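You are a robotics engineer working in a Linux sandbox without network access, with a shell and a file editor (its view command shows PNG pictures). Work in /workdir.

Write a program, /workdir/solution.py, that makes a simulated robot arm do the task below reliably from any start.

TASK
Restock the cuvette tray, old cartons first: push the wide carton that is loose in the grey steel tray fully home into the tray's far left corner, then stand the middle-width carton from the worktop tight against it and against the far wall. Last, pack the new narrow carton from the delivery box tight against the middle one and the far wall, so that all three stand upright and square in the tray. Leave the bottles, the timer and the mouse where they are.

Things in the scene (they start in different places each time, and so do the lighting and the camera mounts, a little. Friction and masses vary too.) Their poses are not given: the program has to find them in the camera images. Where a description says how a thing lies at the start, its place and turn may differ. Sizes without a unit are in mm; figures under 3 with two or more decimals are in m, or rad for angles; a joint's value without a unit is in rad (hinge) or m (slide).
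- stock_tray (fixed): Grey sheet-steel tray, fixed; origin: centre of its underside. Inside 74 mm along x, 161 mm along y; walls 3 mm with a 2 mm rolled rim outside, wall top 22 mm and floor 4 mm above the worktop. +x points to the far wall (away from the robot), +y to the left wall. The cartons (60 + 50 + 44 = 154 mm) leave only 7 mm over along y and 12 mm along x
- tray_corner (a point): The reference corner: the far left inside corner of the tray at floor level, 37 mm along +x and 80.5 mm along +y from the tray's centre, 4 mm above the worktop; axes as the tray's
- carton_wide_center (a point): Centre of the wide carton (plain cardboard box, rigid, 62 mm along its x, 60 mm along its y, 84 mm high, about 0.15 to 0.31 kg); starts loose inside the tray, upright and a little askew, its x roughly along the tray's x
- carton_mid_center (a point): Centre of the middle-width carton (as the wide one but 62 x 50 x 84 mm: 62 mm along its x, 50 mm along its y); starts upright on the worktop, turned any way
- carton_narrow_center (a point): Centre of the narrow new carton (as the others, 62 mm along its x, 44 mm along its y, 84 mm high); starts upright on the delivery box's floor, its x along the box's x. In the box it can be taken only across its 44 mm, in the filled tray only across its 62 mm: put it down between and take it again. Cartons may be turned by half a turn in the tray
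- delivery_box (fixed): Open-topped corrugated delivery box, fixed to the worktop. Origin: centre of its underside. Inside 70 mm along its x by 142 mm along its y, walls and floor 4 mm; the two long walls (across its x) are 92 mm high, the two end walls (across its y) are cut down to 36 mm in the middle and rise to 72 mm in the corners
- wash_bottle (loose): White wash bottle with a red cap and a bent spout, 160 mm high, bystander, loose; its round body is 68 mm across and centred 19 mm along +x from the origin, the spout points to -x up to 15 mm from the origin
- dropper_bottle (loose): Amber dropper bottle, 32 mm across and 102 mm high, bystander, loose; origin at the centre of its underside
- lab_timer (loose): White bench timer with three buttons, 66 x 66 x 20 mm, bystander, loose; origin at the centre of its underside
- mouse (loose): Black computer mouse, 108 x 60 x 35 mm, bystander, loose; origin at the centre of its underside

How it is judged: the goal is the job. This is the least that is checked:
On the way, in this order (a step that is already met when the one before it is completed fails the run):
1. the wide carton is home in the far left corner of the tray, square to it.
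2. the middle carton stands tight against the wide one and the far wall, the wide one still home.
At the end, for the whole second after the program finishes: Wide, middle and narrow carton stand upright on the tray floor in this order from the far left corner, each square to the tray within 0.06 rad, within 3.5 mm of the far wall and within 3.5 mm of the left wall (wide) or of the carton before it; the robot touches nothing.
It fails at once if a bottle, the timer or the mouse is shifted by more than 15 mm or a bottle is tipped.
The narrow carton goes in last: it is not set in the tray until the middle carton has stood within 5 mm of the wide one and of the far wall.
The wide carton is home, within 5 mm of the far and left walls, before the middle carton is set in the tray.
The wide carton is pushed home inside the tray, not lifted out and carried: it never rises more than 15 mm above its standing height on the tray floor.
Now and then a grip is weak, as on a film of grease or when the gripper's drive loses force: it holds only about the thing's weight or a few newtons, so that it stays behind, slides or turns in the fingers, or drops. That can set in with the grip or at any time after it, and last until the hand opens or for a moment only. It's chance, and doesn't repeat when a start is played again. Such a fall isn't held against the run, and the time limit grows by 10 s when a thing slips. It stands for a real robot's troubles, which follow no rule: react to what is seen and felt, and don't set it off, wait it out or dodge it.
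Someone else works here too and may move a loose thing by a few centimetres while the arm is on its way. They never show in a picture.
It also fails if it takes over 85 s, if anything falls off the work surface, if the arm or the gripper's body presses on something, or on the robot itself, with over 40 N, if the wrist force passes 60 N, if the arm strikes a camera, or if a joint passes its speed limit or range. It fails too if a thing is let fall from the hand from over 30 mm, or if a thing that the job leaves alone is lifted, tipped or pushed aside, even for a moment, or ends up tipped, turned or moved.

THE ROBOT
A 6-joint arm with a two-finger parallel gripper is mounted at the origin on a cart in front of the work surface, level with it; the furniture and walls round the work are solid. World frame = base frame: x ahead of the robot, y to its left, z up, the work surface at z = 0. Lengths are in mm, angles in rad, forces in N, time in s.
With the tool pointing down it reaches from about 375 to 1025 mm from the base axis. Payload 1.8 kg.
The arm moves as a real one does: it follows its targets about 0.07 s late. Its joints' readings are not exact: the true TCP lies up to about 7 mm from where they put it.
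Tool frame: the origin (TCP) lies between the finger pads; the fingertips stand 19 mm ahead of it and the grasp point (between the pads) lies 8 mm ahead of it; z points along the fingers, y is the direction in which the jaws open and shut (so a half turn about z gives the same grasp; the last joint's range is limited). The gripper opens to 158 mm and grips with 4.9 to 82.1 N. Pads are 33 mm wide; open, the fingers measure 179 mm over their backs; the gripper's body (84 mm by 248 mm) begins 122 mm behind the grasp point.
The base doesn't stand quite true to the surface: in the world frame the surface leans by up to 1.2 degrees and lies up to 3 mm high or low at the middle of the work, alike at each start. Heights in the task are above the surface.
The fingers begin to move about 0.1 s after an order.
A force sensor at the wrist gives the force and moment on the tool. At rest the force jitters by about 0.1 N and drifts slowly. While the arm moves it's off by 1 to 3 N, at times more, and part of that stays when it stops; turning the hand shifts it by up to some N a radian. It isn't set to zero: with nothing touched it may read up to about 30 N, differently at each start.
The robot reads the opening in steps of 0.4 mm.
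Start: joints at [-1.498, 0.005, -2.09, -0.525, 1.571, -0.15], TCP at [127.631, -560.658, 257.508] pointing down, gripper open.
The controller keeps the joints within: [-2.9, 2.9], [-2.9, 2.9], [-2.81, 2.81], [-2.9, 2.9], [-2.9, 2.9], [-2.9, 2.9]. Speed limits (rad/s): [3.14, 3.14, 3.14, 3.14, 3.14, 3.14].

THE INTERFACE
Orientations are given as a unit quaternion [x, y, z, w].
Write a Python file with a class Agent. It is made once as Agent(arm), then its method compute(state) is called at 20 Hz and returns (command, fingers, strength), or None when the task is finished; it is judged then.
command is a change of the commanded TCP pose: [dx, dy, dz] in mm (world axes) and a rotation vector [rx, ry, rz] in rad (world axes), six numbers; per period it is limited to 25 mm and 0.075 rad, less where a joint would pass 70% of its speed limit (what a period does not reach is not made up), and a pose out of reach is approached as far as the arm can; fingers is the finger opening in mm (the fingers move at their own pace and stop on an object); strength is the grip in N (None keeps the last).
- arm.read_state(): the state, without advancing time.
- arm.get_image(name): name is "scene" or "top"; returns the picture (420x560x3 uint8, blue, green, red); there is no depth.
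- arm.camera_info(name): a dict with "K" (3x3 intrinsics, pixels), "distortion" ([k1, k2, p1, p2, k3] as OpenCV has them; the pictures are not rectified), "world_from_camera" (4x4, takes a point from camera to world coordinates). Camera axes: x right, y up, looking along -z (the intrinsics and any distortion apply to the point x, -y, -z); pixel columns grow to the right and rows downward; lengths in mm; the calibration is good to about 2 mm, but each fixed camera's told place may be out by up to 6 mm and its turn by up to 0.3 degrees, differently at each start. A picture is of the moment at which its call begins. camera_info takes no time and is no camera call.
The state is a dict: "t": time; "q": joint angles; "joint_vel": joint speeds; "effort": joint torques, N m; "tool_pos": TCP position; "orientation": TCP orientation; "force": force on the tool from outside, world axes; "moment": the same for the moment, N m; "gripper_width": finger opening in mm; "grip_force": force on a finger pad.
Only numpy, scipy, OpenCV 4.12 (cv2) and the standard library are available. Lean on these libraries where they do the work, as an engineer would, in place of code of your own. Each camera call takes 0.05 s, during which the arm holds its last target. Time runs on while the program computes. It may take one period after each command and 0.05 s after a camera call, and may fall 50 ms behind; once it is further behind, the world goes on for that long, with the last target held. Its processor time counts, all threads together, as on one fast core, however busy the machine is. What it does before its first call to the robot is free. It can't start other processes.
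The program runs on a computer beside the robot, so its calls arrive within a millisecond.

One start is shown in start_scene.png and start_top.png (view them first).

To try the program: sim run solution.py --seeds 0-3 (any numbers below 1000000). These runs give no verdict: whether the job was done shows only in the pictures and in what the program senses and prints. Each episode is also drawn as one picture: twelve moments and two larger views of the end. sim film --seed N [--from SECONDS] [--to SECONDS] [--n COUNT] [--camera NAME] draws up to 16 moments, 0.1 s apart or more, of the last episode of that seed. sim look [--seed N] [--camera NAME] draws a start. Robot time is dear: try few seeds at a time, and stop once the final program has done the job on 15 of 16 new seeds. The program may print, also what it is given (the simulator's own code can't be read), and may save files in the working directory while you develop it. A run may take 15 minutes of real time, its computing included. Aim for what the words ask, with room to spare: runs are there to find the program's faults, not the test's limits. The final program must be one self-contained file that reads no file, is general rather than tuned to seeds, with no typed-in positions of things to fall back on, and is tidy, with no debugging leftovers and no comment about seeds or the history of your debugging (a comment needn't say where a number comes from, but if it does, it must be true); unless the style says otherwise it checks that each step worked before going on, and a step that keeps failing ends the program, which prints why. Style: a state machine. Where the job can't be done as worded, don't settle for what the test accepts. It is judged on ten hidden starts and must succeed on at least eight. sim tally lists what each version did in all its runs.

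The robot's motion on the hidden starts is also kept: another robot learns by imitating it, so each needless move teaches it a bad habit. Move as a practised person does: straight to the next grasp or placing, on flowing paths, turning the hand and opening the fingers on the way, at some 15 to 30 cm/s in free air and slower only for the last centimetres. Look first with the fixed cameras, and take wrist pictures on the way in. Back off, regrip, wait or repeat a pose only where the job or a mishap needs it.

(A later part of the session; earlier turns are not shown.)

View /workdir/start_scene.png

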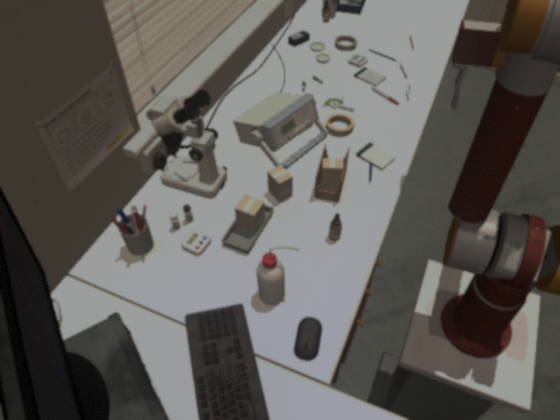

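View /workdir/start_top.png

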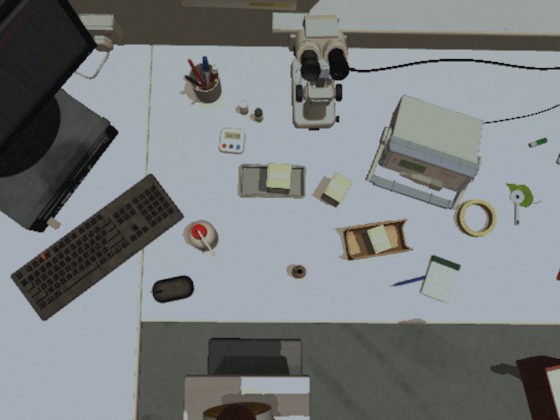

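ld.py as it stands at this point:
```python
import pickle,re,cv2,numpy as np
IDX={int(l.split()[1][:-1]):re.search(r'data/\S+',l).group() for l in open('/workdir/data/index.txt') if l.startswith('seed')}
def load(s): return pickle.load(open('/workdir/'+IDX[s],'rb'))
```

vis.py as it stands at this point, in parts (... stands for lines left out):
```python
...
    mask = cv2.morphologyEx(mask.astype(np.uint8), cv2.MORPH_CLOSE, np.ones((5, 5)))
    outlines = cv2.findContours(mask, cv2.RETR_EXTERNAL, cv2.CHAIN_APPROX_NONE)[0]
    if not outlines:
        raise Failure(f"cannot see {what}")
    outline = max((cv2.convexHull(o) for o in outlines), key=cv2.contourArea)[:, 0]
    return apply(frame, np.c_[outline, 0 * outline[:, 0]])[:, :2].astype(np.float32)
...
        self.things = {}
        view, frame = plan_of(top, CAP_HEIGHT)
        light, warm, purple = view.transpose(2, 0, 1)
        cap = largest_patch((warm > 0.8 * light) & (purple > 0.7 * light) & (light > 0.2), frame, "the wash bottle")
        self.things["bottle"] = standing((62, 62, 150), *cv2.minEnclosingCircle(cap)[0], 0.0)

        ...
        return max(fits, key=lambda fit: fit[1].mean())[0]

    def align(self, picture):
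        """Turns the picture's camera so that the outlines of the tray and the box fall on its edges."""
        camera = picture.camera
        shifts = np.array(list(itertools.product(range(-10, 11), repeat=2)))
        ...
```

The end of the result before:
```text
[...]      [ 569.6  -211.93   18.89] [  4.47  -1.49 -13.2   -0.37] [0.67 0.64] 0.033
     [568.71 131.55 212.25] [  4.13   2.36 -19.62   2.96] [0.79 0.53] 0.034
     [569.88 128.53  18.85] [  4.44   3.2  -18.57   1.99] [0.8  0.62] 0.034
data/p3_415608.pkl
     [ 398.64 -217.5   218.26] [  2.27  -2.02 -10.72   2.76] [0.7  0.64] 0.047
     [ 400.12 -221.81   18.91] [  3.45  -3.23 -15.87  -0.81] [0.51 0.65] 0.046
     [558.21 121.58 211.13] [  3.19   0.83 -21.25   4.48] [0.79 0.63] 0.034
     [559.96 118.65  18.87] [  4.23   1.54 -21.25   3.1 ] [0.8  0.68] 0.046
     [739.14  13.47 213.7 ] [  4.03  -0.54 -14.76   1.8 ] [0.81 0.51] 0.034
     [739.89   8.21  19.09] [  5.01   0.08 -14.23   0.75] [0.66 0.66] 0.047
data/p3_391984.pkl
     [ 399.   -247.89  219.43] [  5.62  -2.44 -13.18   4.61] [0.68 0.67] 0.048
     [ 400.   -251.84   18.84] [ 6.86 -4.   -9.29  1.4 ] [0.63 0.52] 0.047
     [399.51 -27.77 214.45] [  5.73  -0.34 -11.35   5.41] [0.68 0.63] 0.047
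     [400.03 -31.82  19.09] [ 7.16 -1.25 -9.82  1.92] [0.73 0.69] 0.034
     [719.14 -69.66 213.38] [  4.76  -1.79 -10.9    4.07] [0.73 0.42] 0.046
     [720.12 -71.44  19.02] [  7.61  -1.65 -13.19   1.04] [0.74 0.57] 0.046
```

```bash
cd /workdir; cat > solution.py <<'E'
"""Restocks the cuvette tray: wide carton pushed home, then the middle and the narrow one packed against it.

The two fixed cameras find things by fitting box outlines to edges in the pictures; the gripper's body, seen
the same way, ties the arm to the cameras. The last millimetres of every placing are made by touch.
Lengths are in mm, in the frame of the work surface (z = 0 on it). A hand pose is (x, y, z, yaw, pitch).
"""
import itertools
from collections import deque
from dataclasses import dataclass, replace
from functools import cached_property, lru_cache

import cv2
import numpy as np
from scipy.optimize import least_squares
from scipy.spatial.transform import Rotation

cv2.setNumThreads(1)

# The things
CARTONS = {"wide": (62.0, 60.0, 84.0), "middle": (62.0, 50.0, 84.0), "narrow": (62.0, 44.0, 84.0)}
TRAY_OUTLINE, TRAY_CORNER = (83.0, 170.0, 21.0), (37.0, 80.5)
TRAY_WALL = 22.0
BOX_OUTLINE, BOX_END_WALL = (78.0, 150.0, 92.0), 36.0
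FLOOR = 4.0                                  # of the tray and of the box
BOTTLE_RADIUS, BOTTLE_HEIGHT, CAP_HEIGHT, SPOUT_LENGTH = 34.0, 160.0, 135.0, 72.0

# The cell
WORK_AREA = (300.0, 780.0, -480.0, 260.0)    # x from, x to, y from, y to
SURFACE_POINT, SURFACE_LEAN = (550.0, -100.0, -4.6), (0.0177, 0.0029, 0.0)   # as the arm reads it, by touch
BODY_SIZE, BODY_BACK = (49.7, 245.0, 96.5), 182.5   # the gripper's housing; its centre behind the TCP
FINGERTIP, PAD_HALF_WIDTH, FINGER_THICKNESS = 19.0, 16.5, 12.0
PERIOD, WRIST_RANGE, LEAST_REACH = 0.05, 2.7, 395.0

# The way of working
TRAVEL_SPEED, NEAR_SPEED, SLIDE_SPEED, TOUCH_SPEED = 280.0, 150.0, 60.0, 10.0
ACCELERATION = 800.0
TURN_LEVER = 230.0                           # mm of travel that take as long as a turn of one radian
GRASP_HEIGHT = 66.0                          # TCP above a standing carton's underside
GRIP, TOUCH_FORCE, BUMP_FORCE = 28.0, 4.0, 10.0
HOME_GAP, HOME_SKEW = 2.5, 0.045
ATTEMPTS = 5


class Failure(Exception):
    """The job cannot go on."""


class Mishap(Exception):
    """A step went wrong in a way that a fresh look and another try may put right."""


# ---------------------------------------------------------------- geometry

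def rigid(position, rotvec=(0.0, 0.0, 0.0)):
    pose = np.eye(4)
    pose[:3, :3] = cv2.Rodrigues(np.asarray(rotvec, float))[0]
    pose[:3, 3] = position
    return pose


def level(x, y, z, yaw=0.0):
    return rigid((x, y, z), (0.0, 0.0, yaw))


def apply(pose, points):
    return np.asarray(points, float) @ pose[:3, :3].T + pose[:3, 3]


def wrap(angle, period=np.pi):
    return (angle + period / 2) % period - period / 2


def tool_frame(pose):
    return level(*pose[:4]) @ rigid((0, 0, 0), (np.pi, 0, 0)) @ rigid((0, 0, 0), (0, pose[4], 0))


def raised(pose, height):
    return np.array([pose[0], pose[1], height, *pose[3:]])


WORLD_FROM_SURFACE = rigid(SURFACE_POINT, SURFACE_LEAN) @ level(-SURFACE_POINT[0], -SURFACE_POINT[1], 0)
SURFACE_FROM_WORLD = np.linalg.inv(WORLD_FROM_SURFACE)


@dataclass(frozen=True, eq=False)
class Block:
    """A cuboid: its size, the pose of its centre, and which kind of edges it shows."""
    size: tuple
    pose: np.ndarray
    look: str = "open"

    @classmethod
    def standing(cls, size, x, y, yaw, floor=0.0, look="open"):
        return cls(tuple(size), level(x, y, floor + size[2] / 2, yaw), look)

    @cached_property
    def inverse(self):
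        return np.linalg.inv(self.pose)

    @property
    def xy(self):
        return self.pose[:2, 3]

    @property
    def yaw(self):
        return np.arctan2(self.pose[1, 0], self.pose[0, 0])

    @property
    def top(self):
        return self.pose[2, 3] + self.size[2] / 2

    @property
    def bottom(self):
        return self.pose[2, 3] - self.size[2] / 2

    def moved(self, dx=0.0, dy=0.0, turn=0.0, dz=0.0):
        pose = level(0, 0, 0, turn) @ self.pose
        pose[:3, 3] = self.pose[:3, 3] + (dx, dy, dz)
        return Block(self.size, pose, self.look)

    def local(self, xy):
        return apply(self.inverse, (xy[0], xy[1], self.pose[2, 3]))[:2]

    def covers(self, xy, margin=0.0):
        return bool((np.abs(self.local(xy)) < np.array(self.size[:2]) / 2 + margin).all())

    def footprint(self):
        return apply(self.pose, np.array([(1, 1, 0), (1, -1, 0), (-1, -1, 0), (-1, 1, 0)]) * self.size / 2)[:, :2]

    def walls(self, end_height, thickness=4.0):
        sx, sy, sz = self.size
        return [Block(size, self.pose @ rigid(np.multiply(place, (side, side, 1))))
                for size, place in (((thickness, sy, sz), ((sx - thickness) / 2, 0, 0)),
                                    ((sx, thickness, end_height), (0, (sy - thickness) / 2, (end_height - sz) / 2)))
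                for side in (1, -1)]


def hidden(points, eye, blocks):
    """Which points have one of the blocks between them and the eye."""
    if not blocks:
        return np.zeros(len(points), bool)
    inverse = np.array([b.inverse[:3] for b in blocks])
    half = np.array([b.size for b in blocks])[:, :, None] / 2
    start = inverse[:, :, :3] @ points.T + inverse[:, :, 3:]
    ray = (inverse @ np.r_[eye, 1.0])[:, :, None] - start + 1e-9
    a, b = (-half - start) / ray, (half - start) / ray
    leave = np.maximum(a, b).min(axis=1)
    return ((np.minimum(a, b).max(axis=1) < leave) & (leave > 0)).any(axis=0)


# How brightness changes outwards across an edge (1 up, -1 down, 0 either way, None: edge not used), for:
# outline of a side, crease between sides, outline of the top, crease between top and side.
EDGE_SIGNS = {"carton": (1, None, 0, -1), "open": (1, None, 1, None), "cut down": (1, None, 1, None),
              "hand": (1, None, 1, -1)}


@lru_cache(maxsize=None)
def edge_samples(size, look, facing, spacing=8.0):
    """Points on the edges of the faces that face the eye: position, edge direction, a point inside, sign."""
    half, axes, rows = np.array(size) / 2, np.eye(3), []
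    for (along, i, j), si, sj in itertools.product(((0, 2, 1), (1, 2, 0), (2, 0, 1)), (1, -1), (1, -1)):
        seen_i, seen_j = facing[i] == si, facing[j] == sj
        sign = EDGE_SIGNS[look][2 * (i == 2 and seen_i) + (seen_i and seen_j)]
        if sign is None or not (seen_i or seen_j) or (look == "cut down" and along == 0 and si > 0):
            continue
        face_i, face_j = si * half[i] * axes[i], sj * half[j] * axes[j]
        for step in np.linspace(-1, 1, int(size[along] / spacing) + 2)[1:-1]:
            at = step * half[along] * axes[along]
            rows.append(np.r_[at + face_i + face_j, axes[along], at + (face_i if seen_i else face_j), sign])
    rows = np.array(rows)
    return rows[:, :3], rows[:, 3:6], rows[:, 6:9], rows[:, 9]


def robot_blocks(tool, base_angle, opening):
    """Rough shapes of what, besides the gripper's housing, can block a view: fingers, bracket, wrist, arm."""
    arm = level(*apply(tool, (0, 0, -280)), base_angle)
    return [Block(size, frame @ rigid(place)) for frame, size, place in (
        (tool, (36, 16, 150), (0, opening / 2 + 7, -55)), (tool, (36, 16, 150), (0, -opening / 2 - 7, -55)),
        (tool, (36, 36, 70), (-42, 0, -145)), (tool, (76, 76, 108), (0, 0, -286)),
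        (arm, (200, 84, 84), (-100, 0, 0)), (arm, (110, 185, 110), (-195, -45, 0)),
        (arm, (450, 100, 450), (-400, -75, 200)))]


def housing(tool):
    return Block(BODY_SIZE, tool @ rigid((0, 0, -BODY_BACK), (np.pi, 0, 0)), "hand")


# ---------------------------------------------------------------- pictures

class Grid:
    """Square cells over an area of the work surface."""

    def __init__(self, area, cell):
        self.origin, self.cell = np.array([area[0], area[2]]), cell
        self.shape = (int((area[3] - area[2]) / cell), int((area[1] - area[0]) / cell))

    def frame(self, height):
        return level(*self.origin, height) @ np.diag([self.cell, self.cell, 1.0, 1.0])

    def cells(self, xy):
        return np.round((np.asarray(xy) - self.origin) / self.cell).astype(np.int32)

    def places(self, cells):
        return np.asarray(cells) * self.cell + self.origin

    def read(self, values, xy):
        cells = np.clip(self.cells(xy), 0, np.array(self.shape[::-1]) - 1)
        return values[cells[..., 1], cells[..., 0]]


class Camera:
    def __init__(self, name, info):
        self.name, self.K = name, np.array(info["K"])
        self.told = SURFACE_FROM_WORLD @ np.array(info["world_from_camera"]) @ np.diag([1.0, -1.0, -1.0, 1.0])
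        self.maps = cv2.initUndistortRectifyMap(self.K, np.array(info["distortion"]), None, self.K, (560, 420),
                                                cv2.CV_32FC1)
        self.mixer = None
        self.correct(np.zeros(6))

    def correct(self, error):
        self.error = np.array(error)
        pose = self.told @ rigid(error[:3], error[3:])
        self.eye, self.P = pose[:3, 3], self.K @ np.linalg.inv(pose)[:3]

    def project(self, points):
        return cv2.perspectiveTransform(np.asarray(points, float).reshape(-1, 1, 3), self.P)[:, 0]

    def plan_view(self, image, frame, shape):
        """The image as it falls on the xy plane of the frame."""
        return cv2.warpPerspective(image, (self.P @ frame)[:, [0, 1, 3]], shape[::-1],
                                   flags=cv2.INTER_LINEAR | cv2.WARP_INVERSE_MAP, borderMode=cv2.BORDER_REPLICATE)

    def develop(self, raw):
        """Undistorts; the channels become brightness, warmth and purpleness, the worktop being (1, 0, 0)."""
        image = cv2.remap(raw.astype(np.float32), *self.maps, cv2.INTER_LINEAR, borderMode=cv2.BORDER_REPLICATE)
        if self.mixer is None:
            grid = Grid(WORK_AREA, 8.0)
            worktop = np.median(self.plan_view(image, grid.frame(0.0), grid.shape), axis=(0, 1))
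            self.mixer = np.array([[1 / 3, 1 / 3, 1 / 3], [-1.5, 0, 1.5], [1, -2, 1]]) / worktop
        return cv2.transform(image, self.mixer)


@dataclass
class Picture:
    camera: Camera
    image: np.ndarray
    tool: np.ndarray        # the tool's pose at that moment, as far as it was known
    robot: list

    def sample(self, pixels):
        return cv2.remap(self.image, pixels.astype(np.float32), None, cv2.INTER_LINEAR)

    def plan(self, grid, height):
        return self.camera.plan_view(self.image, grid.frame(height), grid.shape)

    def clutter(self):
        """1 where something other than the bare worktop shows."""
        small = cv2.resize(self.image, None, fx=0.25, fy=0.25, interpolation=cv2.INTER_AREA)
        worktop = np.float32([1, 0, 0])
        for tolerance in (0.2, 0.08):
            bare = (np.linalg.norm(small - worktop, axis=2) < tolerance).astype(np.float32)
            worktop = (cv2.GaussianBlur(small * bare[..., None], None, 7)
                       / (cv2.GaussianBlur(bare, None, 7)[..., None] + 1e-6))
        contrast = cv2.blur(self.image, (3, 3)) - cv2.resize(worktop, self.image.shape[1::-1])
        mask = (np.linalg.norm(contrast, axis=2) > 0.085).astype(np.float32)
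        return cv2.morphologyEx(mask, cv2.MORPH_CLOSE, np.ones((5, 5)))


@dataclass
class Matches:
    """Edge points of a block, each with the line in the picture on which it was found."""
    camera: Camera
    points: np.ndarray
    directions: np.ndarray
    normals: np.ndarray
    levels: np.ndarray
    weights: np.ndarray
    support: np.ndarray

    def misfit(self, block):
        pixels = self.camera.project(apply(block.pose, self.points))
        return self.weights * ((pixels * self.normals).sum(axis=1) - self.levels)


def match_edges(picture, block, screens, reach):
    """Looks for each visible edge point of the block within `reach` pixels; hidden points get no weight."""
    camera = picture.camera
    eye = apply(block.inverse, camera.eye)
    facing = tuple(np.sign(eye) * (np.abs(eye) > np.array(block.size) / 2))
    points, along, inside, sign = edge_samples(block.size, block.look, facing)
    pixels, ahead, inward = (camera.project(apply(block.pose, p)) for p in (points, points + along, inside))
    scale = np.linalg.norm(ahead - pixels, axis=1) + 1e-9
    tangent = (ahead - pixels) / scale[:, None]
    normal = tangent[:, ::-1] * (1, -1)
    normal *= np.sign(((pixels - inward) * normal).sum(axis=1))[:, None]
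    robot = picture.robot if block.look == "hand" else [*picture.robot, housing(picture.tool)]
    seen = ~hidden(apply(block.pose, points), camera.eye, [*screens, *robot])
    seen &= (scale > 0.15) & (pixels > 3).all(axis=1) & (pixels < np.array(picture.image.shape[1::-1]) - 4).all(axis=1)

    offsets = np.arange(-reach - 1, reach + 1.01, 0.5)
    line = pixels[:, None] + offsets[:, None] * normal[:, None]
    profile = sum(picture.sample(line + s * tangent[:, None]) for s in (-1.2, 0.0, 1.2)) / 3
    slope = profile[:, 2:] - profile[:, :-2]
    strength = np.linalg.norm(slope, axis=2) * np.where(slope[..., 0] * sign[:, None] < 0, 0.1, 1.0)
    before, here, after, offsets = strength[:, :-2], strength[:, 1:-1], strength[:, 2:], offsets[2:-2]
    merit = here / (here + 0.06) * ((here >= before) & (here >= after))
    best = np.arange(len(points)), np.argmax(merit * np.exp(-0.5 * (offsets / reach) ** 2), axis=1)
    bend = np.minimum(before[best] - 2 * here[best] + after[best], -1e-6)
    offset = offsets[best[1]] + 0.25 * np.clip((before[best] - after[best]) / bend, -1, 1)
    return Matches(camera, points, along * seen[:, None], normal, (pixels * normal).sum(axis=1) + offset,
                   merit[best] * seen, merit[best] * seen * np.exp(-0.5 * (offset / 0.7) ** 2))


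def solve(residuals, start, scale):
    return least_squares(residuals, start, x_scale=scale, loss="cauchy", f_scale=0.35, max_nfev=5,
                         xtol=1e-3, ftol=1e-3).x


def fit(pictures, shape, spread, screens=(), reaches=(3.0, 1.5)):
    """Finds v for which the blocks shape(v), one per picture, lie on the pictures' edges.

    Returns v, how well the worse supported level direction is borne out (0 to 1), and the points in view.
    """
    v, spread = np.zeros(len(spread)), np.array(spread)
    for reach in reaches:
        found = [match_edges(p, b, screens, reach) for p, b in zip(pictures, shape(v))]
        v = solve(lambda w: np.concatenate([*map(Matches.misfit, found, shape(w)), 0.3 * w / spread]), v, spread / 5)
    found = [match_edges(p, b, screens, 1.5) for p, b in zip(pictures, shape(v))]
    directions, support = np.vstack([m.directions for m in found]), np.concatenate([m.support for m in found])
    shares = directions @ [[1.0, 0.0], [0.0, 1.0], [0.5, 0.5]]
    return v, (support @ shares / (shares.sum(axis=0) + 3)).min(), int(directions.sum())


def fit_block(pictures, block, screens=(), reaches=(3.0, 1.5)):
    v, quality, in_view = fit(pictures, lambda w: [block.moved(*w)] * len(pictures), (8.0, 8.0, 0.2), screens, reaches)
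    return block.moved(*v), quality, in_view


def find_rectangles(pictures, size, height, area, yaws, cell=2.5):
    """Places (x, y, yaw) where the outline of a level rectangle shows, the best first."""
    x0, x1, y0, y1 = area
    nx, ny = np.round(np.array(size) / cell).astype(int)
    found = []
    for yaw in yaws:
        turn = np.abs(level(0, 0, 0, yaw)[:2, :2])
        extent = turn @ (x1 - x0, y1 - y0) + np.array(size) + 4 * cell
        cols, rows = (extent / cell).astype(int)
        frame = (level((x0 + x1) / 2, (y0 + y1) / 2, height, yaw) @ level(*(-extent / 2), 0)
                 @ np.diag([cell, cell, 1.0, 1.0]))
        across = 0
        for picture in pictures:
            view = picture.camera.plan_view(picture.image, frame, (rows, cols))
            slopes = np.sqrt([cv2.transform(cv2.Sobel(view, -1, *d, scale=0.125) ** 2, np.ones((1, 3)))
                              for d in ((1, 0), (0, 1))])
            across = across + slopes / (slopes[0] + slopes[1] + 0.04)
        ex = cv2.blur(across[0] - 0.5 * across[1], (1, ny))[ny // 2:rows - ny + ny // 2]
        ey = cv2.blur(across[1] - 0.5 * across[0], (nx, 1))[:, nx // 2:cols - nx + nx // 2]
        sides = np.array([ex[:, :-nx], ex[:, nx:], ey[:-ny], ey[ny:]])
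        score = sides.mean(axis=0) + 0.5 * sides.min(axis=0)
        r, c = np.nonzero(score == cv2.dilate(score, np.ones((7, 7))))
        x, y, _ = apply(frame, np.c_[c + nx / 2, r + ny / 2, 0 * c]).T
        found.append(np.c_[score[r, c], x, y, 0 * x + yaw][(x > x0) & (x < x1) & (y > y0) & (y < y1)])
    found = np.vstack(found)
    found = found[np.argsort(-found[:, 0]), 1:]
    while len(found):
        yield found[0]
        found = found[(np.hypot(*(found[:, :2] - found[0, :2]).T) > 10) | (np.abs(wrap(found[:, 2] - found[0, 2])) > 0.3)]


def largest_patch(mask, grid, what):
    mask = cv2.morphologyEx(mask.astype(np.uint8), cv2.MORPH_CLOSE, np.ones((5, 5)))
    outlines = cv2.findContours(mask, cv2.RETR_EXTERNAL, cv2.CHAIN_APPROX_NONE)[0]
    if not outlines:
        raise Failure(f"cannot see {what}")
    return grid.places(max(map(cv2.convexHull, outlines), key=cv2.contourArea)[:, 0]).astype(np.float32)


def around(xy, radius):
    return xy[0] - radius, xy[0] + radius, xy[1] - radius, xy[1] + radius


def disc(radius):
    return cv2.getStructuringElement(cv2.MORPH_ELLIPSE, (2 * radius + 1, 2 * radius + 1))


# ---------------------------------------------------------------- the scene

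class Scene:
    """Where things are, and what stands in the way."""
    SURE, LIKELY = 0.42, 0.28      # fit qualities

    def __init__(self, top, side):
        self.things = {}
        self.grid = Grid((100.0, 900.0, -640.0, 320.0), 4.0)
        self.find_bottle(top)
        self.find_box(top)
        self.find_tray(top)
        self.align(side)
        self.adjust([top, side], (2.5,))
        for name, area in (("wide", around(self.tray.xy, 55)), ("narrow", around(self.box.xy, 55)), ("middle", WORK_AREA)):
            block, quality = self.search(name, CARTONS[name], [top, side], area, worktop_only=name == "middle")
            if quality < self.LIKELY:
                raise Failure(f"cannot find the {name} carton")
            self.things[name] = block
        self.adjust([top, side], (2.5, 1.5))
        self.bystanders = self.carve(top, side)

    @property
    def tray(self):
        return self.things["tray"]

    @property
    def box(self):
        return self.things["box"]

    def find_bottle(self, top):
        """The wash bottle by its red cap; the spout is the bright line that leaves the cap's centre."""
        grid = Grid(WORK_AREA, 2.0)
        light, warm, purple = top.plan(grid, CAP_HEIGHT).transpose(2, 0, 1)
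        cap = largest_patch((warm > 0.8 * light) & (purple > 0.7 * light) & (light > 0.2), grid, "the wash bottle")
        centre = cv2.minEnclosingCircle(cap)[0]

        def ridge(yaw):
            frame = level(*centre, BOTTLE_HEIGHT - 5, yaw) @ level(6, -6, 0) @ np.diag([3.0, 6.0, 1.0, 1.0])
            left, middle, right = top.camera.plan_view(top.image, frame, (3, 16))[..., 0]
            return np.minimum(middle - left, middle - right).clip(0).sum()
        yaw = max(np.arange(0, 2 * np.pi, 0.08), key=ridge)
        self.things["bottle"] = Block.standing((1.8 * BOTTLE_RADIUS, 1.8 * BOTTLE_RADIUS, 140.0), *centre, yaw)

    def find_box(self, top):
        grid = Grid(WORK_AREA, 2.0)
        light, warm, purple = top.plan(grid, 0.7 * BOX_OUTLINE[2]).transpose(2, 0, 1)
        brown = (warm > 0.55 * light) & (purple < 0.5 * light) & (light > 0.15)
        centre, (a, b), angle = cv2.minAreaRect(largest_patch(brown, grid, "the delivery box"))
        box = Block.standing(BOX_OUTLINE, *centre, wrap(np.radians(angle) + (a > b) * np.pi / 2), look="cut down")
        self.things["box"] = fit_block([top], box, reaches=(4.0, 2.5, 1.5))[0]

    def find_tray(self, top):
        places = find_rectangles([top], TRAY_OUTLINE[:2], TRAY_OUTLINE[2], WORK_AREA, np.arange(-0.6, 0.61, 0.075))
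        place = next(p for p in places if not self.box.covers(p, 30))
        self.things["tray"], quality, _ = fit_block([top], Block.standing(TRAY_OUTLINE, *place))
        if quality < 0.15:
            raise Failure("cannot find the tray")

    def align(self, picture):
        """Turns the picture's camera so that the outlines of the tray and the box fall on its edges."""
        camera = picture.camera
        shifts = np.array(list(itertools.product(range(-10, 11), repeat=2)))
        score = 0
        for name in ("tray", "box"):
            found = match_edges(picture, self.things[name], self.screens(name), 1.5)
            at = camera.project(apply(self.things[name].pose, found.points)) + shifts[:, None]
            step = picture.sample(at + found.normals) - picture.sample(at - found.normals)
            score = score + np.tanh(4 * step[..., 0]) @ found.directions.sum(axis=1)
        du, dv = shifts[np.argmax(score)] / camera.K[0, 0]
        camera.correct(camera.error + (0, 0, 0, dv, -du, 0))

    def adjust(self, pictures, reaches):
        """Fits the things and the errors of both cameras' told poses together."""
        cameras = [p.camera for p in pictures]
        names = [n for n in self.things if n != "bottle"]
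        spread = np.tile([3.5, 3.5, 3.5, 0.003, 0.003, 0.003], 2)

        def blocks(v):
            for camera, error in zip(cameras, v[:12].reshape(2, 6)):
                camera.correct(error)
            return [self.things[n].moved(*move) for n, move in zip(names, v[12:].reshape(-1, 3))]

        def residuals(v):
            # The prior is split into many small terms so that the robust loss does not discount it.
            return np.concatenate([m.misfit(b) for b, both in zip(blocks(v), found) for m in both]
                                  + [np.tile(0.1 * v[:12] / spread, 36)])
        for reach in reaches:
            found = [[match_edges(p, self.things[n], self.screens(n), reach) for p in pictures] for n in names]
            start = np.r_[cameras[0].error, cameras[1].error, np.zeros(3 * len(names))]
            scale = np.r_[spread, np.tile((2.0, 2.0, 0.05), len(names))]
            self.things.update(zip(names, blocks(solve(residuals, start, scale))))

    def screens(self, name):
        """The solids that may hide the named thing. Cartons are grown a little, to hide edges that they touch."""
        blocks = []
        for other, block in self.things.items():
            if other == name:
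                continue
            if other in ("box", "tray"):
                blocks += block.walls(BOX_END_WALL if other == "box" else block.size[2])
            else:
                blocks.append(replace(block, size=tuple(np.add(block.size, 3.0))))
        return blocks

    def holder(self, xy):
        return next((n for n in ("tray", "box") if self.things[n].covers(xy)), None)

    def search(self, name, size, pictures, area, worktop_only=False):
        """The best fit within the area of a carton that rests with the given size along x, y and z."""
        others = [b for n, b in self.things.items() if n != name and (worktop_only or n not in ("tray", "box"))]
        places = find_rectangles(pictures, size[:2], size[2] + FLOOR / 2, area, np.arange(0, np.pi, np.pi / 18))
        places = (p for p in places if not any(b.covers(p, 15) for b in others))
        fits = [fit_block(pictures, Block.standing(size, *p, FLOOR * bool(self.holder(p)), "carton"), self.screens(name))
                for p in itertools.islice(places, 4)]
        return max((f[:2] for f in fits), key=lambda f: f[1], default=(None, 0.0))

    def follow(self, name, pictures):
        """Finds a carton again near where it was. Returns whether it was found, or None if it is out of sight."""
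        known = self.things[name]
        block, quality, in_view = fit_block(pictures, known, self.screens(name))
        if in_view < 14:
            return None
        if quality < self.SURE:
            other, its_quality = self.search(name, known.size, pictures, around(known.xy, 65))
            if its_quality > quality + 0.05:
                block, quality = other, its_quality
        if quality >= self.LIKELY:
            self.things[name] = block
        return quality >= self.LIKELY

    def slot(self, name):
        """The carton's final place in the tray's frame, given where the carton before it stands."""
        index = list(CARTONS).index(name)
        edge = TRAY_CORNER[1]
        if index:
            before = list(CARTONS)[index - 1]
            edge = self.tray.local(self.things[before].xy)[1] - CARTONS[before][1] / 2
        return np.array([TRAY_CORNER[0], edge]) - np.array(CARTONS[name][:2]) / 2

    def gaps(self, name):
        """Gap to the far wall, gap to the left, and skew."""
        block = self.things[name]
        return (*(self.slot(name) - self.tray.local(block.xy)), wrap(block.yaw - self.tray.yaw))

    def is_home(self, name):
        far, left, skew = np.abs(self.gaps(name))
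        return self.things[name].size == CARTONS[name] and max(far, left) < HOME_GAP and skew < HOME_SKEW

    def carve(self, top, side):
        """An upper bound on the height of everything that has no model: where neither camera sees the worktop."""
        masks = [(p.camera, p.clutter()) for p in (top, side)]
        heights, solid = np.zeros(self.grid.shape, np.uint8), True
        for z, bound in itertools.pairwise((8, 42, 75, 108, 140, 175, 210)):
            for camera, mask in masks[:1 if z == 8 else 2]:
                solid = solid & (camera.plan_view(mask, self.grid.frame(z), self.grid.shape) > 0.5)
            heights[solid] = bound
        for name, block in self.things.items():
            grown = replace(block, size=tuple(np.add(block.size, 24.0)))
            cv2.fillConvexPoly(heights, self.grid.cells(grown.footprint()), 0)
        bottle = self.things["bottle"]
        centre, tip = (self.grid.cells(apply(bottle.pose, (r, 0, 0))[:2]).tolist() for r in (0, SPOUT_LENGTH))
        cv2.circle(heights, centre, round(BOTTLE_RADIUS / self.grid.cell), BOTTLE_HEIGHT, -1)
        cv2.line(heights, centre, tip, BOTTLE_HEIGHT, 3)
        return heights

    def heights(self, without=()):
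        heights = self.bystanders.copy()
        for name in sorted(set(self.things) - {"bottle", *without}, key=lambda n: self.things[n].top):
            block = self.things[name]
            cv2.fillConvexPoly(heights, self.grid.cells(block.footprint()), block.top + 1)
        return np.maximum(heights, self.bystanders)

    def opening_for(self, name, pose, width):
        """The widest useful opening with which the fingers come down clear of the neighbours."""
        heights = cv2.dilate(self.heights((name, "box")), disc(1))
        for spare in (18.0, 14.0, 10.0):
            reach = width / 2 + spare + FINGER_THICKNESS + 4
            fingers = [(x, s * y, 0) for x in (-PAD_HALF_WIDTH, 0, PAD_HALF_WIDTH) for y in (reach - 10, reach) for s in (1, -1)]
            if self.grid.read(heights, apply(level(*pose[:4]), fingers)[:, :2]).max() < pose[2] - FINGERTIP:
                return width + 2 * spare
        return width + 14.0

    def free_spot(self, name, start, end):
        """A place on the worktop, on the way from start to end, with room to turn the open hand round a carton."""
        heights = self.heights((name,))
        places = self.grid.places(np.moveaxis(np.indices(heights.shape)[::-1], 0, -1))
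        cost = sum(np.linalg.norm(places - p[:2], axis=2) for p in (start, end))
        for taller_than, least, wanted in ((0, 48, 65), (45, 76, 100), (170, 140, 150)):
            room = self.grid.cell * cv2.distanceTransform((heights <= taller_than).astype(np.uint8), cv2.DIST_L2, 5)
            cost += np.where(room < least, np.inf, 4 * np.maximum(wanted - room, 0))
        reach = np.linalg.norm(places, axis=2)
        cost[(reach < LEAST_REACH + 20) | (reach > 700)] = np.inf
        if np.isinf(cost.min()):
            raise Failure("there is no free place on the worktop to put a carton down")
        return places[np.unravel_index(np.argmin(cost), cost.shape)]

    def route(self, start, end, half_size, hang, without=(), floors=(0.0, 0.0)):
        """The shortest arch from above start to above end that keeps the hand and its load clear of everything.

        The load reaches half_size to the sides of the TCP and hang below it; floors are least heights for the ends.
        """
        heights = cv2.dilate(self.heights(without), disc(5))
        outline = np.array(list(itertools.product(np.linspace(-1, 1, 3), np.linspace(-1, 1, 5)))) * half_size

        def least_height(poses):
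            cos, sin = np.cos(poses[..., 3:4]), np.sin(poses[..., 3:4])
            points = np.stack([poses[..., 0:1] + cos * outline[:, 0] - sin * outline[:, 1],
                               poses[..., 1:2] + sin * outline[:, 0] + cos * outline[:, 1]], axis=-1)
            return self.grid.read(heights, points).max(axis=-1) + hang + 12.0
        low = [max(least_height(p), p[2], floor) for p, floor in zip((start, end), floors)]
        u = np.linspace(0, 1, 41)[:, None]
        ease = u * u * (3 - 2 * u)
        way = end - start
        distance = np.hypot(*way[:2]) + 1e-6
        sideways = np.array([-way[1], way[0], 0, 0, 0]) / distance
        best, least_cost = None, np.inf
        for swerve in (0, 30, -30, 65, -65, 100, -100):
            path = start + ease * way + swerve * 4 * ease * (1 - ease) * sideways
            if swerve and np.hypot(path[:, 0], path[:, 1]).min() < LEAST_REACH:
                continue
            needed = least_height(path)
            for first, last, bulge in itertools.product({low[0], max(low[0], needed.max())},
                                                        {low[1], max(low[1], needed.max())}, (1, 2, 3.5, 5)):
                lift = bulge * min(distance / 6, 30.0)
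                rise = max(lift - max(first - last, 0) / 2, 0), max(lift - max(last - first, 0) / 2, 0)
                path[:, 2:3] = first + ease * (last - first) + 3 * u * (1 - u) * ((1 - u) * rise[0] + u * rise[1])
                cost = np.linalg.norm(np.diff(path[:, :3], axis=0), axis=1).sum() + first + last + 0.2 * abs(swerve)
                if cost < least_cost and (path[:, 2] >= needed - 1e-6).all():
                    best, least_cost = path.copy(), cost
        return best


# ---------------------------------------------------------------- the hand

class Hand:
    """Leads the TCP along paths with limited speed and acceleration, and keeps what the arm senses."""

    def __init__(self, state):
        self.sent = self.reading(state)
        self.sightings = []                       # (xy, how far the cameras see the hand from where it reads)
        self.lead = np.array([*self.sent[:3, 3], np.arctan2(self.sent[1, 0], self.sent[0, 0]), 0.0])
        self.recent = deque([self.lead] * 4, maxlen=4)
        self.forces = deque(maxlen=5)
        self.opening, self.strength = state["gripper_width"], GRIP
        self.speed = 0.0
        self.follow([])
        self.sense(state)

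    @staticmethod
    def reading(state):
        return SURFACE_FROM_WORLD @ rigid(state["tool_pos"], Rotation.from_quat(state["orientation"]).as_rotvec())

    def sense(self, state):
        self.state = state
        self.force = SURFACE_FROM_WORLD[:3, :3] @ state["force"]
        self.forces.append(self.force)

    def resting_force(self):
        return np.median(self.forces, axis=0)

    def offset(self, xy):
        """What to add to a pose as the arm reads it to get the pose as the cameras see it."""
        if not self.sightings:
            return np.zeros(5)
        weights = [(np.sum((at - xy[:2]) ** 2) + 60.0 ** 2) ** -2 for at, _ in self.sightings]
        return np.average([offset for _, offset in self.sightings], axis=0, weights=weights)

    def tool(self, state):
        reading = self.reading(state)
        dx, dy, _, turn, _ = self.offset(reading[:2, 3])
        return Block((), reading).moved(dx, dy, turn).pose

    def position(self):
        return self.tool(self.state)[:3, 3]

    def nearest_yaw(self, yaw, xy):
        """Of the yaws half a turn apart, the nearest to the present one that the last joint can reach."""
        yaws = [y for y in wrap(yaw) + np.pi * np.arange(-2, 3) if abs(np.arctan2(xy[1], xy[0]) - 0.17 - y) < WRIST_RANGE]
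        return min(yaws, key=lambda y: abs(y - self.lead[3]))

    def follow(self, legs):
        """Replaces the path by legs of (pose or poses, speed), from the present lead point on."""
        poses, limits = [self.lead], [TRAVEL_SPEED]
        for targets, speed in legs:
            for target in np.atleast_2d(targets):
                count = int(np.ceil(self.length(target - poses[-1]) / (1.0 if speed < SLIDE_SPEED else 3.0) - 1e-3))
                poses += list(np.linspace(poses[-1], target, count + 1)[1:])
                limits[-1] = min(limits[-1], speed)
                limits += [speed] * count
        self.path = np.array(poses)
        self.along = np.r_[0, np.cumsum(self.length(np.diff(self.path, axis=0)))]
        self.done = 0.0
        spans = [self.at(self.along + d)[:, :3] for d in (-15.0, 0.0, 15.0)]
        bend = np.linalg.norm(spans[0] - 2 * spans[1] + spans[2], axis=1) / 15.0 ** 2
        bend[(self.along < 15) | (self.along > self.along[-1] - 15)] = 0
        squares = np.minimum(np.square(limits), ACCELERATION / (bend + 1e-9))
        squares[-1] = 0.0
        self.braking = np.minimum.accumulate((squares + 2 * ACCELERATION * self.along)[::-1])[::-1]
        self.limits = np.array(limits)

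    @staticmethod
    def length(change):
        return np.maximum(np.linalg.norm(change[..., :3], axis=-1), TURN_LEVER * np.linalg.norm(change[..., 3:], axis=-1))

    def at(self, distance):
        return np.array([np.interp(distance, self.along, column) for column in self.path.T]).T

    def left(self):
        return self.along[-1] - self.done

    def remainder(self):
        return self.path[self.along > self.done]

    def arrived(self):
        return self.left() <= 0 and self.length(self.recent[0] - self.recent[-1]) < 0.05

    def halt(self, shift=(0.0, 0.0, 0.0)):
        """Stops at once where the hand now is, plus the shift."""
        reading = self.reading(self.state)[:3, 3]
        held = np.r_[reading + shift, np.mean(self.recent, axis=0)[3:]]
        self.recent.extend([held] * self.recent.maxlen)
        self.lead, self.speed = held + self.offset(held), 0.0
        self.follow([])

    def step(self):
        """Advances one period and gives the command for it."""
        for _ in range(5):
            index = min(np.searchsorted(self.along, self.done, "right"), len(self.along) - 1)
            allowed = np.sqrt(max(self.braking[index] - 2 * ACCELERATION * self.done, TOUCH_SPEED ** 2))
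            self.speed = min(self.speed + ACCELERATION * PERIOD / 5, allowed, max(self.limits[index - 1:index + 1], default=0))
            self.done = min(self.done + self.speed * PERIOD / 5, self.along[-1])
        if self.left() <= 0:
            self.speed = 0.0
        self.lead = self.at(self.done)
        self.recent.append(self.lead - self.offset(self.lead))
        target = tool_frame(np.mean(self.recent, axis=0))
        new, old = WORLD_FROM_SURFACE @ target, WORLD_FROM_SURFACE @ self.sent
        self.sent = target
        turn = Rotation.from_matrix(new[:3, :3] @ old[:3, :3].T).as_rotvec()
        return np.r_[new[:3, 3] - old[:3, 3], turn], self.opening, self.strength


# ---------------------------------------------------------------- the job

class Agent:
    """A state machine. Each state is a generator that yields once per period and returns the next state."""

    def __init__(self, arm):
        self.arm = arm
        self.cameras = [Camera(name, arm.camera_info(name)) for name in ("top", "scene")]
        self.hand = Hand(arm.read_state())
        self.scene = None
        self.packed = []            # cartons that are home, in order
        self.name = None            # the carton in work
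        self.grasp_axis = 0         # the carton's axis along which the jaws close
        self.held = None            # the carton in the tool's frame while it is gripped
        self.mishaps = dict.fromkeys(CARTONS, 0)
        self.machine = self.run()

    def compute(self, state):
        self.hand.sense(state)
        try:
            next(self.machine)
        except StopIteration:
            return None
        return self.hand.step()

    def run(self):
        state = self.survey
        try:
            while state:
                self.say(state.__name__)
                try:
                    state = yield from state()
                except Mishap as mishap:
                    self.say(mishap)
                    self.mishaps[self.name] += 1
                    if self.mishaps[self.name] >= ATTEMPTS:
                        raise Failure(f"the {self.name} carton keeps going wrong: {mishap}") from None
                    state = self.recover
        except Failure as failure:
            self.say(f"giving up: {failure}")

    def say(self, message):
        print(f"{self.hand.state['t']:5.1f} s  {self.name or ''}: {message}")

    # States

    def survey(self):
        self.scene = Scene(*[self.picture(camera) for camera in self.cameras])
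        self.hand = Hand(self.arm.read_state())
        yield
        return self.reach

    def reach(self):
        """Brings the open hand down round the next carton, looking at it once more on the way in."""
        hand, scene = self.hand, self.scene
        self.name = name = next(n for n in CARTONS if n not in self.packed)
        aimed_at = scene.things[name]
        grasp, opening = self.plan_grasp()
        half_size = (PAD_HALF_WIDTH, max(opening, hand.state["gripper_width"]) / 2 + FINGER_THICKNESS)
        arch = scene.route(hand.lead, grasp, half_size, FINGERTIP, floors=(0.0, aimed_at.top + FINGERTIP + 30))
        hand.follow([(arch[0], NEAR_SPEED), (arch, TRAVEL_SPEED)])
        yield from self.move(until=lambda: hand.lead[2] >= arch[0, 2] - 1 or hand.left() <= 0)
        hand.opening = opening
        yield from self.move(until=lambda: hand.left() < 110)

        pictures = yield from self.look()
        if scene.follow(name, pictures) is False:
            raise Mishap("it is no longer where it was")
        yield
        if np.linalg.norm(scene.things[name].xy - aimed_at.xy) > 8 or abs(wrap(scene.things[name].yaw - aimed_at.yaw)) > 0.15:
            self.say("it has been moved")
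            return self.reach
        corrected, _ = self.plan_grasp(grasp[3])
        hand.follow([(hand.remainder() + (corrected - grasp), TRAVEL_SPEED), (corrected, NEAR_SPEED)])
        if self.row_is_disturbed(pictures):
            return self.reach
        if not (yield from self.move(until=hand.arrived, guard=True)):
            raise Mishap("the fingers ran into something")
        return self.grip

    def grip(self):
        hand, scene, name = self.hand, self.scene, self.name
        block = scene.things[name]
        width = block.size[self.grasp_axis]
        hand.opening = width - 12.0
        widths = deque(maxlen=3)
        for _ in range(30):
            yield
            widths.append(hand.state["gripper_width"])
            if len(widths) == 3 and np.ptp(widths) < 0.5 and widths[-1] < width + 3:
                break
        if abs(hand.state["gripper_width"] - width) > 3:
            raise Mishap(f"the fingers stopped at {hand.state['gripper_width']:.0f} mm instead of {width:.0f} mm")
        tool = tool_frame(hand.lead)
        squared = block.moved(turn=wrap(hand.lead[3] + (1 - self.grasp_axis) * np.pi / 2 - block.yaw))
        self.held = replace(squared, pose=np.linalg.inv(tool) @ squared.pose)
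        self.held.pose[1, 3] = 0.0
        if self.grasp_axis == 1:
            return self.set_aside
        return self.push_home if scene.holder(block.xy) == "tray" else self.carry

    def carry(self):
        """Takes the carton to the tray and lowers it beside its neighbour."""
        hand, scene, name = self.hand, self.scene, self.name
        slot = scene.slot(name)
        tight = name == list(CARTONS)[-1]
        down = self.pose_in_tray((0.0, slot[1] - 8.0), FLOOR)
        yield from self.lift_over(down)
        if tight:
            # There is too little room to come down blind: feel for the neighbour from just above the wall.
            hand.follow([(hand.remainder(), TRAVEL_SPEED), (raised(down, down[2] + TRAY_WALL + 1), NEAR_SPEED)])
            yield from self.move(until=hand.arrived, guard=True)
            yield from self.push(1, 8.0, "its neighbour", back_off=2.0)
            down = raised(hand.lead, down[2])
            hand.follow([])
        yield from self.lower(down)
        return self.push_home

    def push_home(self):
        """Slides the carton along the tray's floor against the far wall, then against what is on its left."""
        hand, scene, name = self.hand, self.scene, self.name
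        here = scene.tray.local(self.held_block().xy)
        slot = scene.slot(name)
        near = self.pose_in_tray(np.maximum(slot - 3.0, np.minimum(here, slot - 1.0)), FLOOR)
        hand.follow([(raised(near, hand.lead[2] + 0.3), SLIDE_SPEED)])
        yield from self.move(until=hand.arrived, guard=True)
        for axis, what in enumerate(("the far wall", "its left-hand stop")):
            gap = (slot - scene.tray.local(self.held_block().xy))[axis]
            yield from self.push(axis, gap, what, back_off=0.3)
        yield from self.let_go(CARTONS[name][0] + 20.0)
        scene.things[name] = Block.standing(CARTONS[name], *apply(scene.tray.pose, (*slot, 0))[:2], scene.tray.yaw, FLOOR, "carton")
        self.packed.append(name)
        return self.reach if len(self.packed) < len(CARTONS) else self.inspect

    def set_aside(self):
        """Stands the carton on the worktop, turned so that the hand can take it next as the tray needs it."""
        hand, scene = self.hand, self.scene
        slot = apply(scene.tray.pose, (*scene.slot(self.name), 0))
        spot = scene.free_spot(self.name, hand.lead, slot)
        yaw = hand.nearest_yaw(scene.tray.yaw + (1 - self.grasp_axis) * np.pi / 2, spot)
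        down = self.pose_for(spot, 0.0, yaw)
        yield from self.lift_over(down)
        yield from self.lower(down)
        yield from self.let_go(np.hypot(*self.held.size[:2]) + 24.0)
        return self.turn_hand

    def turn_hand(self):
        """Turns the open hand round the standing carton to take it across its length."""
        hand, scene = self.hand, self.scene
        block = scene.things[self.name]
        grasp, _ = self.plan_grasp(hand.lead[3] - np.pi / 2)
        hand.follow([(grasp, TRAVEL_SPEED)])
        yield from self.move(until=lambda: hand.left() < 90)
        found = scene.follow(self.name, [self.picture(self.cameras[1])])
        if found is False or np.linalg.norm(scene.things[self.name].xy - block.xy) > 5:
            raise Mishap("it does not stand where it was put")
        scene.things[self.name] = block
        yield from self.move(until=hand.arrived)
        return self.grip

    def inspect(self):
        """Lifts the hand clear and checks the whole row."""
        hand = self.hand
        hand.follow([(raised(hand.lead, hand.lead[2] + 85), NEAR_SPEED)])
        yield from self.move(until=hand.arrived)
        if self.row_is_disturbed([self.picture(camera) for camera in self.cameras]):
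            return self.reach
        for name in CARTONS:
            print("{}: {:.1f} mm from the far wall, {:.1f} mm gap on its left, {:.3f} rad askew".format(name, *self.scene.gaps(name)))
        return None

    def recover(self):
        """Lets go, lifts the hand clear and finds the carton again."""
        hand, scene, name = self.hand, self.scene, self.name
        hand.halt()
        if self.held is not None:
            yield from self.let_go(self.held.size[self.grasp_axis] + 24.0)
        hand.follow([(raised(hand.lead, max(hand.lead[2], 160.0)), NEAR_SPEED)])
        yield from self.move(until=hand.arrived)
        pictures = [self.picture(camera) for camera in self.cameras]
        block, quality = scene.search(name, CARTONS[name], pictures, around(scene.things[name].xy, 100))
        if quality < scene.LIKELY:
            raise Failure(f"cannot find the {name} carton")
        scene.things[name] = block
        return self.reach

    # Seeing

    def picture(self, camera):
        state = self.arm.read_state()
        image = camera.develop(self.arm.get_image(camera.name))
        tool = self.hand.tool(state)
        return Picture(camera, image, tool, robot_blocks(tool, state["q"][0], state["gripper_width"]))

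    def look(self):
        """Takes both pictures while the hand moves on, and notes where they show the hand to be."""
        pictures = []
        for camera in self.cameras:
            pictures.append(self.picture(camera))
            yield
        hand, at = self.hand, pictures[-1].tool[:2, 3]
        bodies = [housing(p.tool) for p in pictures]
        v, quality, _ = fit(pictures, lambda w: [b.moved(*w) for b in bodies], (10.0, 10.0, 0.03, 10.0),
                            reaches=(3.5, 2.0) if hand.sightings else (7.0, 4.0, 2.0))
        if quality > self.scene.LIKELY:
            hand.sightings.append((at, hand.offset(at) + (v[0], v[1], 0.0, v[2], 0.0)))
        yield
        return pictures

    def row_is_disturbed(self, pictures):
        """Checks the packed cartons; from the first that is not home on, they count as not packed."""
        for index, name in enumerate(self.packed):
            found = self.scene.follow(name, pictures)
            if found and not self.scene.is_home(name):
                self.say("the {} carton is not home: gaps {:.1f} and {:.1f} mm, skew {:.3f}".format(name, *self.scene.gaps(name)))
                self.mishaps[name] += 1
                if self.mishaps[name] >= ATTEMPTS:
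                    raise Failure(f"the {name} carton will not stay home")
                del self.packed[index:]
                return True
        return False

    # Poses

    def plan_grasp(self, near_yaw=None):
        """The hand's pose and opening for taking the carton in work. In the tray or the box it is squared to them."""
        scene, block = self.scene, self.scene.things[self.name]
        holder = scene.holder(block.xy)
        self.grasp_axis = int(holder == "box")
        xy, yaw = block.xy, block.yaw
        if holder:
            frame = scene.things[holder]
            across, along = frame.local(xy)
            xy, yaw = apply(frame.pose, (np.clip(across, -3, 3), along, 0))[:2], frame.yaw
        yaw += (1 - self.grasp_axis) * np.pi / 2
        yaw = self.hand.nearest_yaw(yaw, xy) if near_yaw is None else near_yaw + wrap(yaw - near_yaw)
        pose = np.array([*xy, block.bottom + GRASP_HEIGHT, yaw, 0.0])
        width = block.size[self.grasp_axis]
        return pose, width + 28.0 if holder == "box" else scene.opening_for(self.name, pose, width)

    def held_block(self):
        return replace(self.held, pose=tool_frame(self.hand.lead) @ self.held.pose)

    def pose_for(self, xy, floor, yaw):
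        """The hand's pose, at the given yaw, that stands the held carton at xy on a floor."""
        centre = apply(tool_frame((0, 0, 0, yaw, 0)), self.held.pose[:3, 3])
        return np.array([*(np.r_[xy, floor + self.held.size[2] / 2] - centre), yaw, 0.0])

    def pose_in_tray(self, place, floor):
        tray = self.scene.tray
        xy = apply(tray.pose, (*place, 0))[:2]
        return self.pose_for(xy, floor, self.hand.nearest_yaw(tray.yaw + np.pi / 2, xy))

    # Moving

    def check_grip(self):
        if self.held is not None and self.hand.state["gripper_width"] < self.held.size[self.grasp_axis] - 5:
            raise Mishap("it slipped out of the fingers")

    def move(self, until, guard=False):
        """Lets the hand go on until the condition holds. With a guard it stops at a bump, and returns False."""
        baseline = self.hand.resting_force()
        while not until():
            yield
            self.check_grip()
            if guard and np.linalg.norm(self.hand.force - baseline) > BUMP_FORCE:
                self.hand.halt()
                return False
        return True

    def feel(self, direction, baseline, back_off):
        """Lets the hand go on until something resists it in the direction; returns where that was, or None."""
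        hand = self.hand
        while not hand.arrived():
            yield
            self.check_grip()
            threshold = TOUCH_FORCE if hand.length(hand.recent[-1] - hand.recent[0]) < 4 else BUMP_FORCE
            if (baseline - hand.force) @ direction > threshold:
                contact = hand.position()
                hand.halt(-back_off * direction)
                return contact
        return None

    def push(self, axis, gap, what, back_off):
        """Moves the carton along one of the tray's axes until it touches what is expected `gap` away."""
        hand = self.hand
        direction = self.scene.tray.pose[:3, axis]
        start, way = hand.lead, np.r_[direction, 0, 0]
        yield
        hand.follow([(start + max(gap - 3.0, 0) * way, SLIDE_SPEED / 2), (start + (gap + 4.5) * way, TOUCH_SPEED)])
        contact = yield from self.feel(direction, hand.resting_force(), back_off)
        if contact is None:
            raise Mishap(f"it did not meet {what}")
        error = (contact - start[:3]) @ direction - gap
        self.say(f"touched {what}, {error:+.1f} mm from where it was expected")
        if error < -4.5:
            raise Mishap(f"something stopped it short of {what}")
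        yield

    def lift_over(self, down):
        """Carries the carton towards the pose `down`, and returns as the hand nears the place above it."""
        hand = self.hand
        half_size = (self.held.size[1 - self.grasp_axis] / 2, self.held.size[self.grasp_axis] / 2 + FINGER_THICKNESS)
        hang = self.held.pose[2, 3] + self.held.size[2] / 2
        arch = self.scene.route(hand.lead, down, half_size, hang + 5, without=(self.name,),
                                floors=(hand.lead[2] + 25, down[2] + 30))
        hand.follow([(arch[0], NEAR_SPEED), (arch, TRAVEL_SPEED)])
        yield from self.move(until=lambda: hand.left() < 60)

    def lower(self, down):
        """Goes on down to the pose `down` until the carton is felt to stand."""
        hand = self.hand
        hand.follow([(hand.remainder(), TRAVEL_SPEED), (raised(down, down[2] + 12), NEAR_SPEED),
                     (raised(down, down[2] + 2), SLIDE_SPEED), (raised(down, down[2] - 3), TOUCH_SPEED)])
        contact = yield from self.feel(np.array([0.0, 0.0, -1.0]), hand.resting_force(), 0.1)
        if contact is not None:
            self.say(f"touched down, {contact[2] - down[2]:+.1f} mm from where it was expected")
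        if contact is None or contact[2] > down[2] + 3:
            raise Mishap("it did not come to stand at the expected height")

    def let_go(self, opening):
        hand = self.hand
        block, width = self.held_block(), hand.state["gripper_width"]
        floor = FLOOR * bool(self.scene.holder(block.xy))
        self.scene.things[self.name] = Block.standing(block.size, *block.xy, block.yaw, floor, "carton")
        self.held, hand.opening = None, opening
        for _ in range(12):
            yield
            if hand.state["gripper_width"] > max(width + 4, opening - 14):
                break
E
cat > dev.py <<'E'
import pickle,time,os
exec(open('/workdir/solution.py').read())
_A=Agent; _fit=fit; FITS=[]
def fit(pictures,shape,spread,screens=(),reaches=(3.0,1.5)):
    r=_fit(pictures,shape,spread,screens,reaches); b=shape(r[0])
    FITS.append((AG.hand.state['t'],[AG.ids.get(id(p)) for p in pictures],[(x.size,x.pose,x.look) for x in b],r))
    return r
class Spy:
    def __init__(s,arm): s.arm=arm; s.ims=[]
    def read_state(s): return s.arm.read_state()
    def camera_info(s,n): return s.arm.camera_info(n)
    def get_image(s,n):
        st=s.arm.read_state(); im=s.arm.get_image(n); s.ims.append((n,st,im)); return im
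class Agent(_A):
    def __init__(s,arm):
        global AG; AG=s
        s.log=[]; s.ids={}; s.keep=[]; s.msgs=[]; super().__init__(Spy(arm))
    def picture(s,c):
        p=super().picture(c); s.ids[id(p)]=len(s.arm.ims)-1; s.keep.append(p); return p
    def say(s,m):
        s.msgs.append((s.hand.state['t'],s.name,str(m))); super().say(m)
    def compute(s,st):
        t=time.process_time()
        try: r=super().compute(st)
        except Exception:
            import traceback; print(traceback.format_exc()); r=None
        s.log.append(dict(st,sent=s.hand.sent[:3,3].copy(),pos=s.hand.reading(st)[:3,3],cpu=time.process_time()-t,cmd=r,held=s.held is not None))
        if r is None or st['t']>83:
            k=int(abs(s.arm.camera_info('top')['world_from_camera'][0,3])*1000)
            pickle.dump(dict(log=s.log,ims=s.arm.ims,ci={n:s.arm.camera_info(n) for n in('top','scene')},err={c.name:c.error for c in s.cameras},fits=FITS,msgs=s.msgs,sight=s.hand.sightings,
              things={n:(b.size,b.pose,b.look) for n,b in s.scene.things.items()} if s.scene else None,tools=[p.tool for p in s.keep]),open('/workdir/data/run_%d.pkl'%k,'wb'))
            print('log',k,'sightings',[(o[[0,1,3]]*[1,1,1000]).round(1).tolist() for _,o in s.hand.sightings]); return None
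        return r
E
cat > t7.py <<'E'
import solution as V,time,sys
from solution import *
from ld import *
np.set_printoptions(precision=2,suppress=True,linewidth=200)
def mk(d):
    st=d['state']; T=Hand.reading(st)
    cs=[Camera(n,d[n][0]) for n in ('top','scene')]
    return [Picture(c,c.develop(d[c.name][1][0]),T,robot_blocks(T,st['q'][0],158)) for c in cs]
if __name__=='__main__':
  out=[]
  for s in range(16):
    pics=mk(load(s)); t=time.process_time(); w=Scene(*pics); t=time.process_time()-t
    q=[fit_block(pics,w.things[n],w.screens(n))[1] for n in ('tray','box','wide','middle','narrow')]
    slot=apply(w.tray.pose,(6,-50,0)); mid=w.things['middle']
    H=w.heights(); im=cv2.applyColorMap(H,cv2.COLORMAP_TURBO); im[H==0]=255
    t1=time.process_time()
    r=w.route(np.r_[mid.xy,66,mid.yaw+np.pi/2,0],np.r_[apply(w.tray.pose,(0,-12,0))[:2],70,mid.yaw+np.pi/2+wrap(w.tray.yaw-mid.yaw),0],(25,43),71,('middle',),(91,100))
    t1=time.process_time()-t1
    del w.things['middle']; t2=time.process_time(); sp=w.free_spot('narrow',w.box.xy,slot); t2=time.process_time()-t2
    cv2.circle(im,w.grid.cells(sp).tolist(),15,(0,0,0),1); cv2.polylines(im,[w.grid.cells(r[:,:2])],False,(255,0,255))
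    print(s,'%.2f %.3f %.3f'%(t,t1,t2),np.array(q),sp,r[[0,20,40],2],w.box.local(w.things['narrow'].xy))
    out.append(cv2.resize(im.transpose(1,0,2)[::-1,::-1][:160],None,fx=1.7,fy=1.7,interpolation=0))
  cv2.imwrite('z.png',cv2.vconcat([cv2.hconcat(out[i:i+4]) for i in (0,4,8,12)]))
E
python3 t7.py
```

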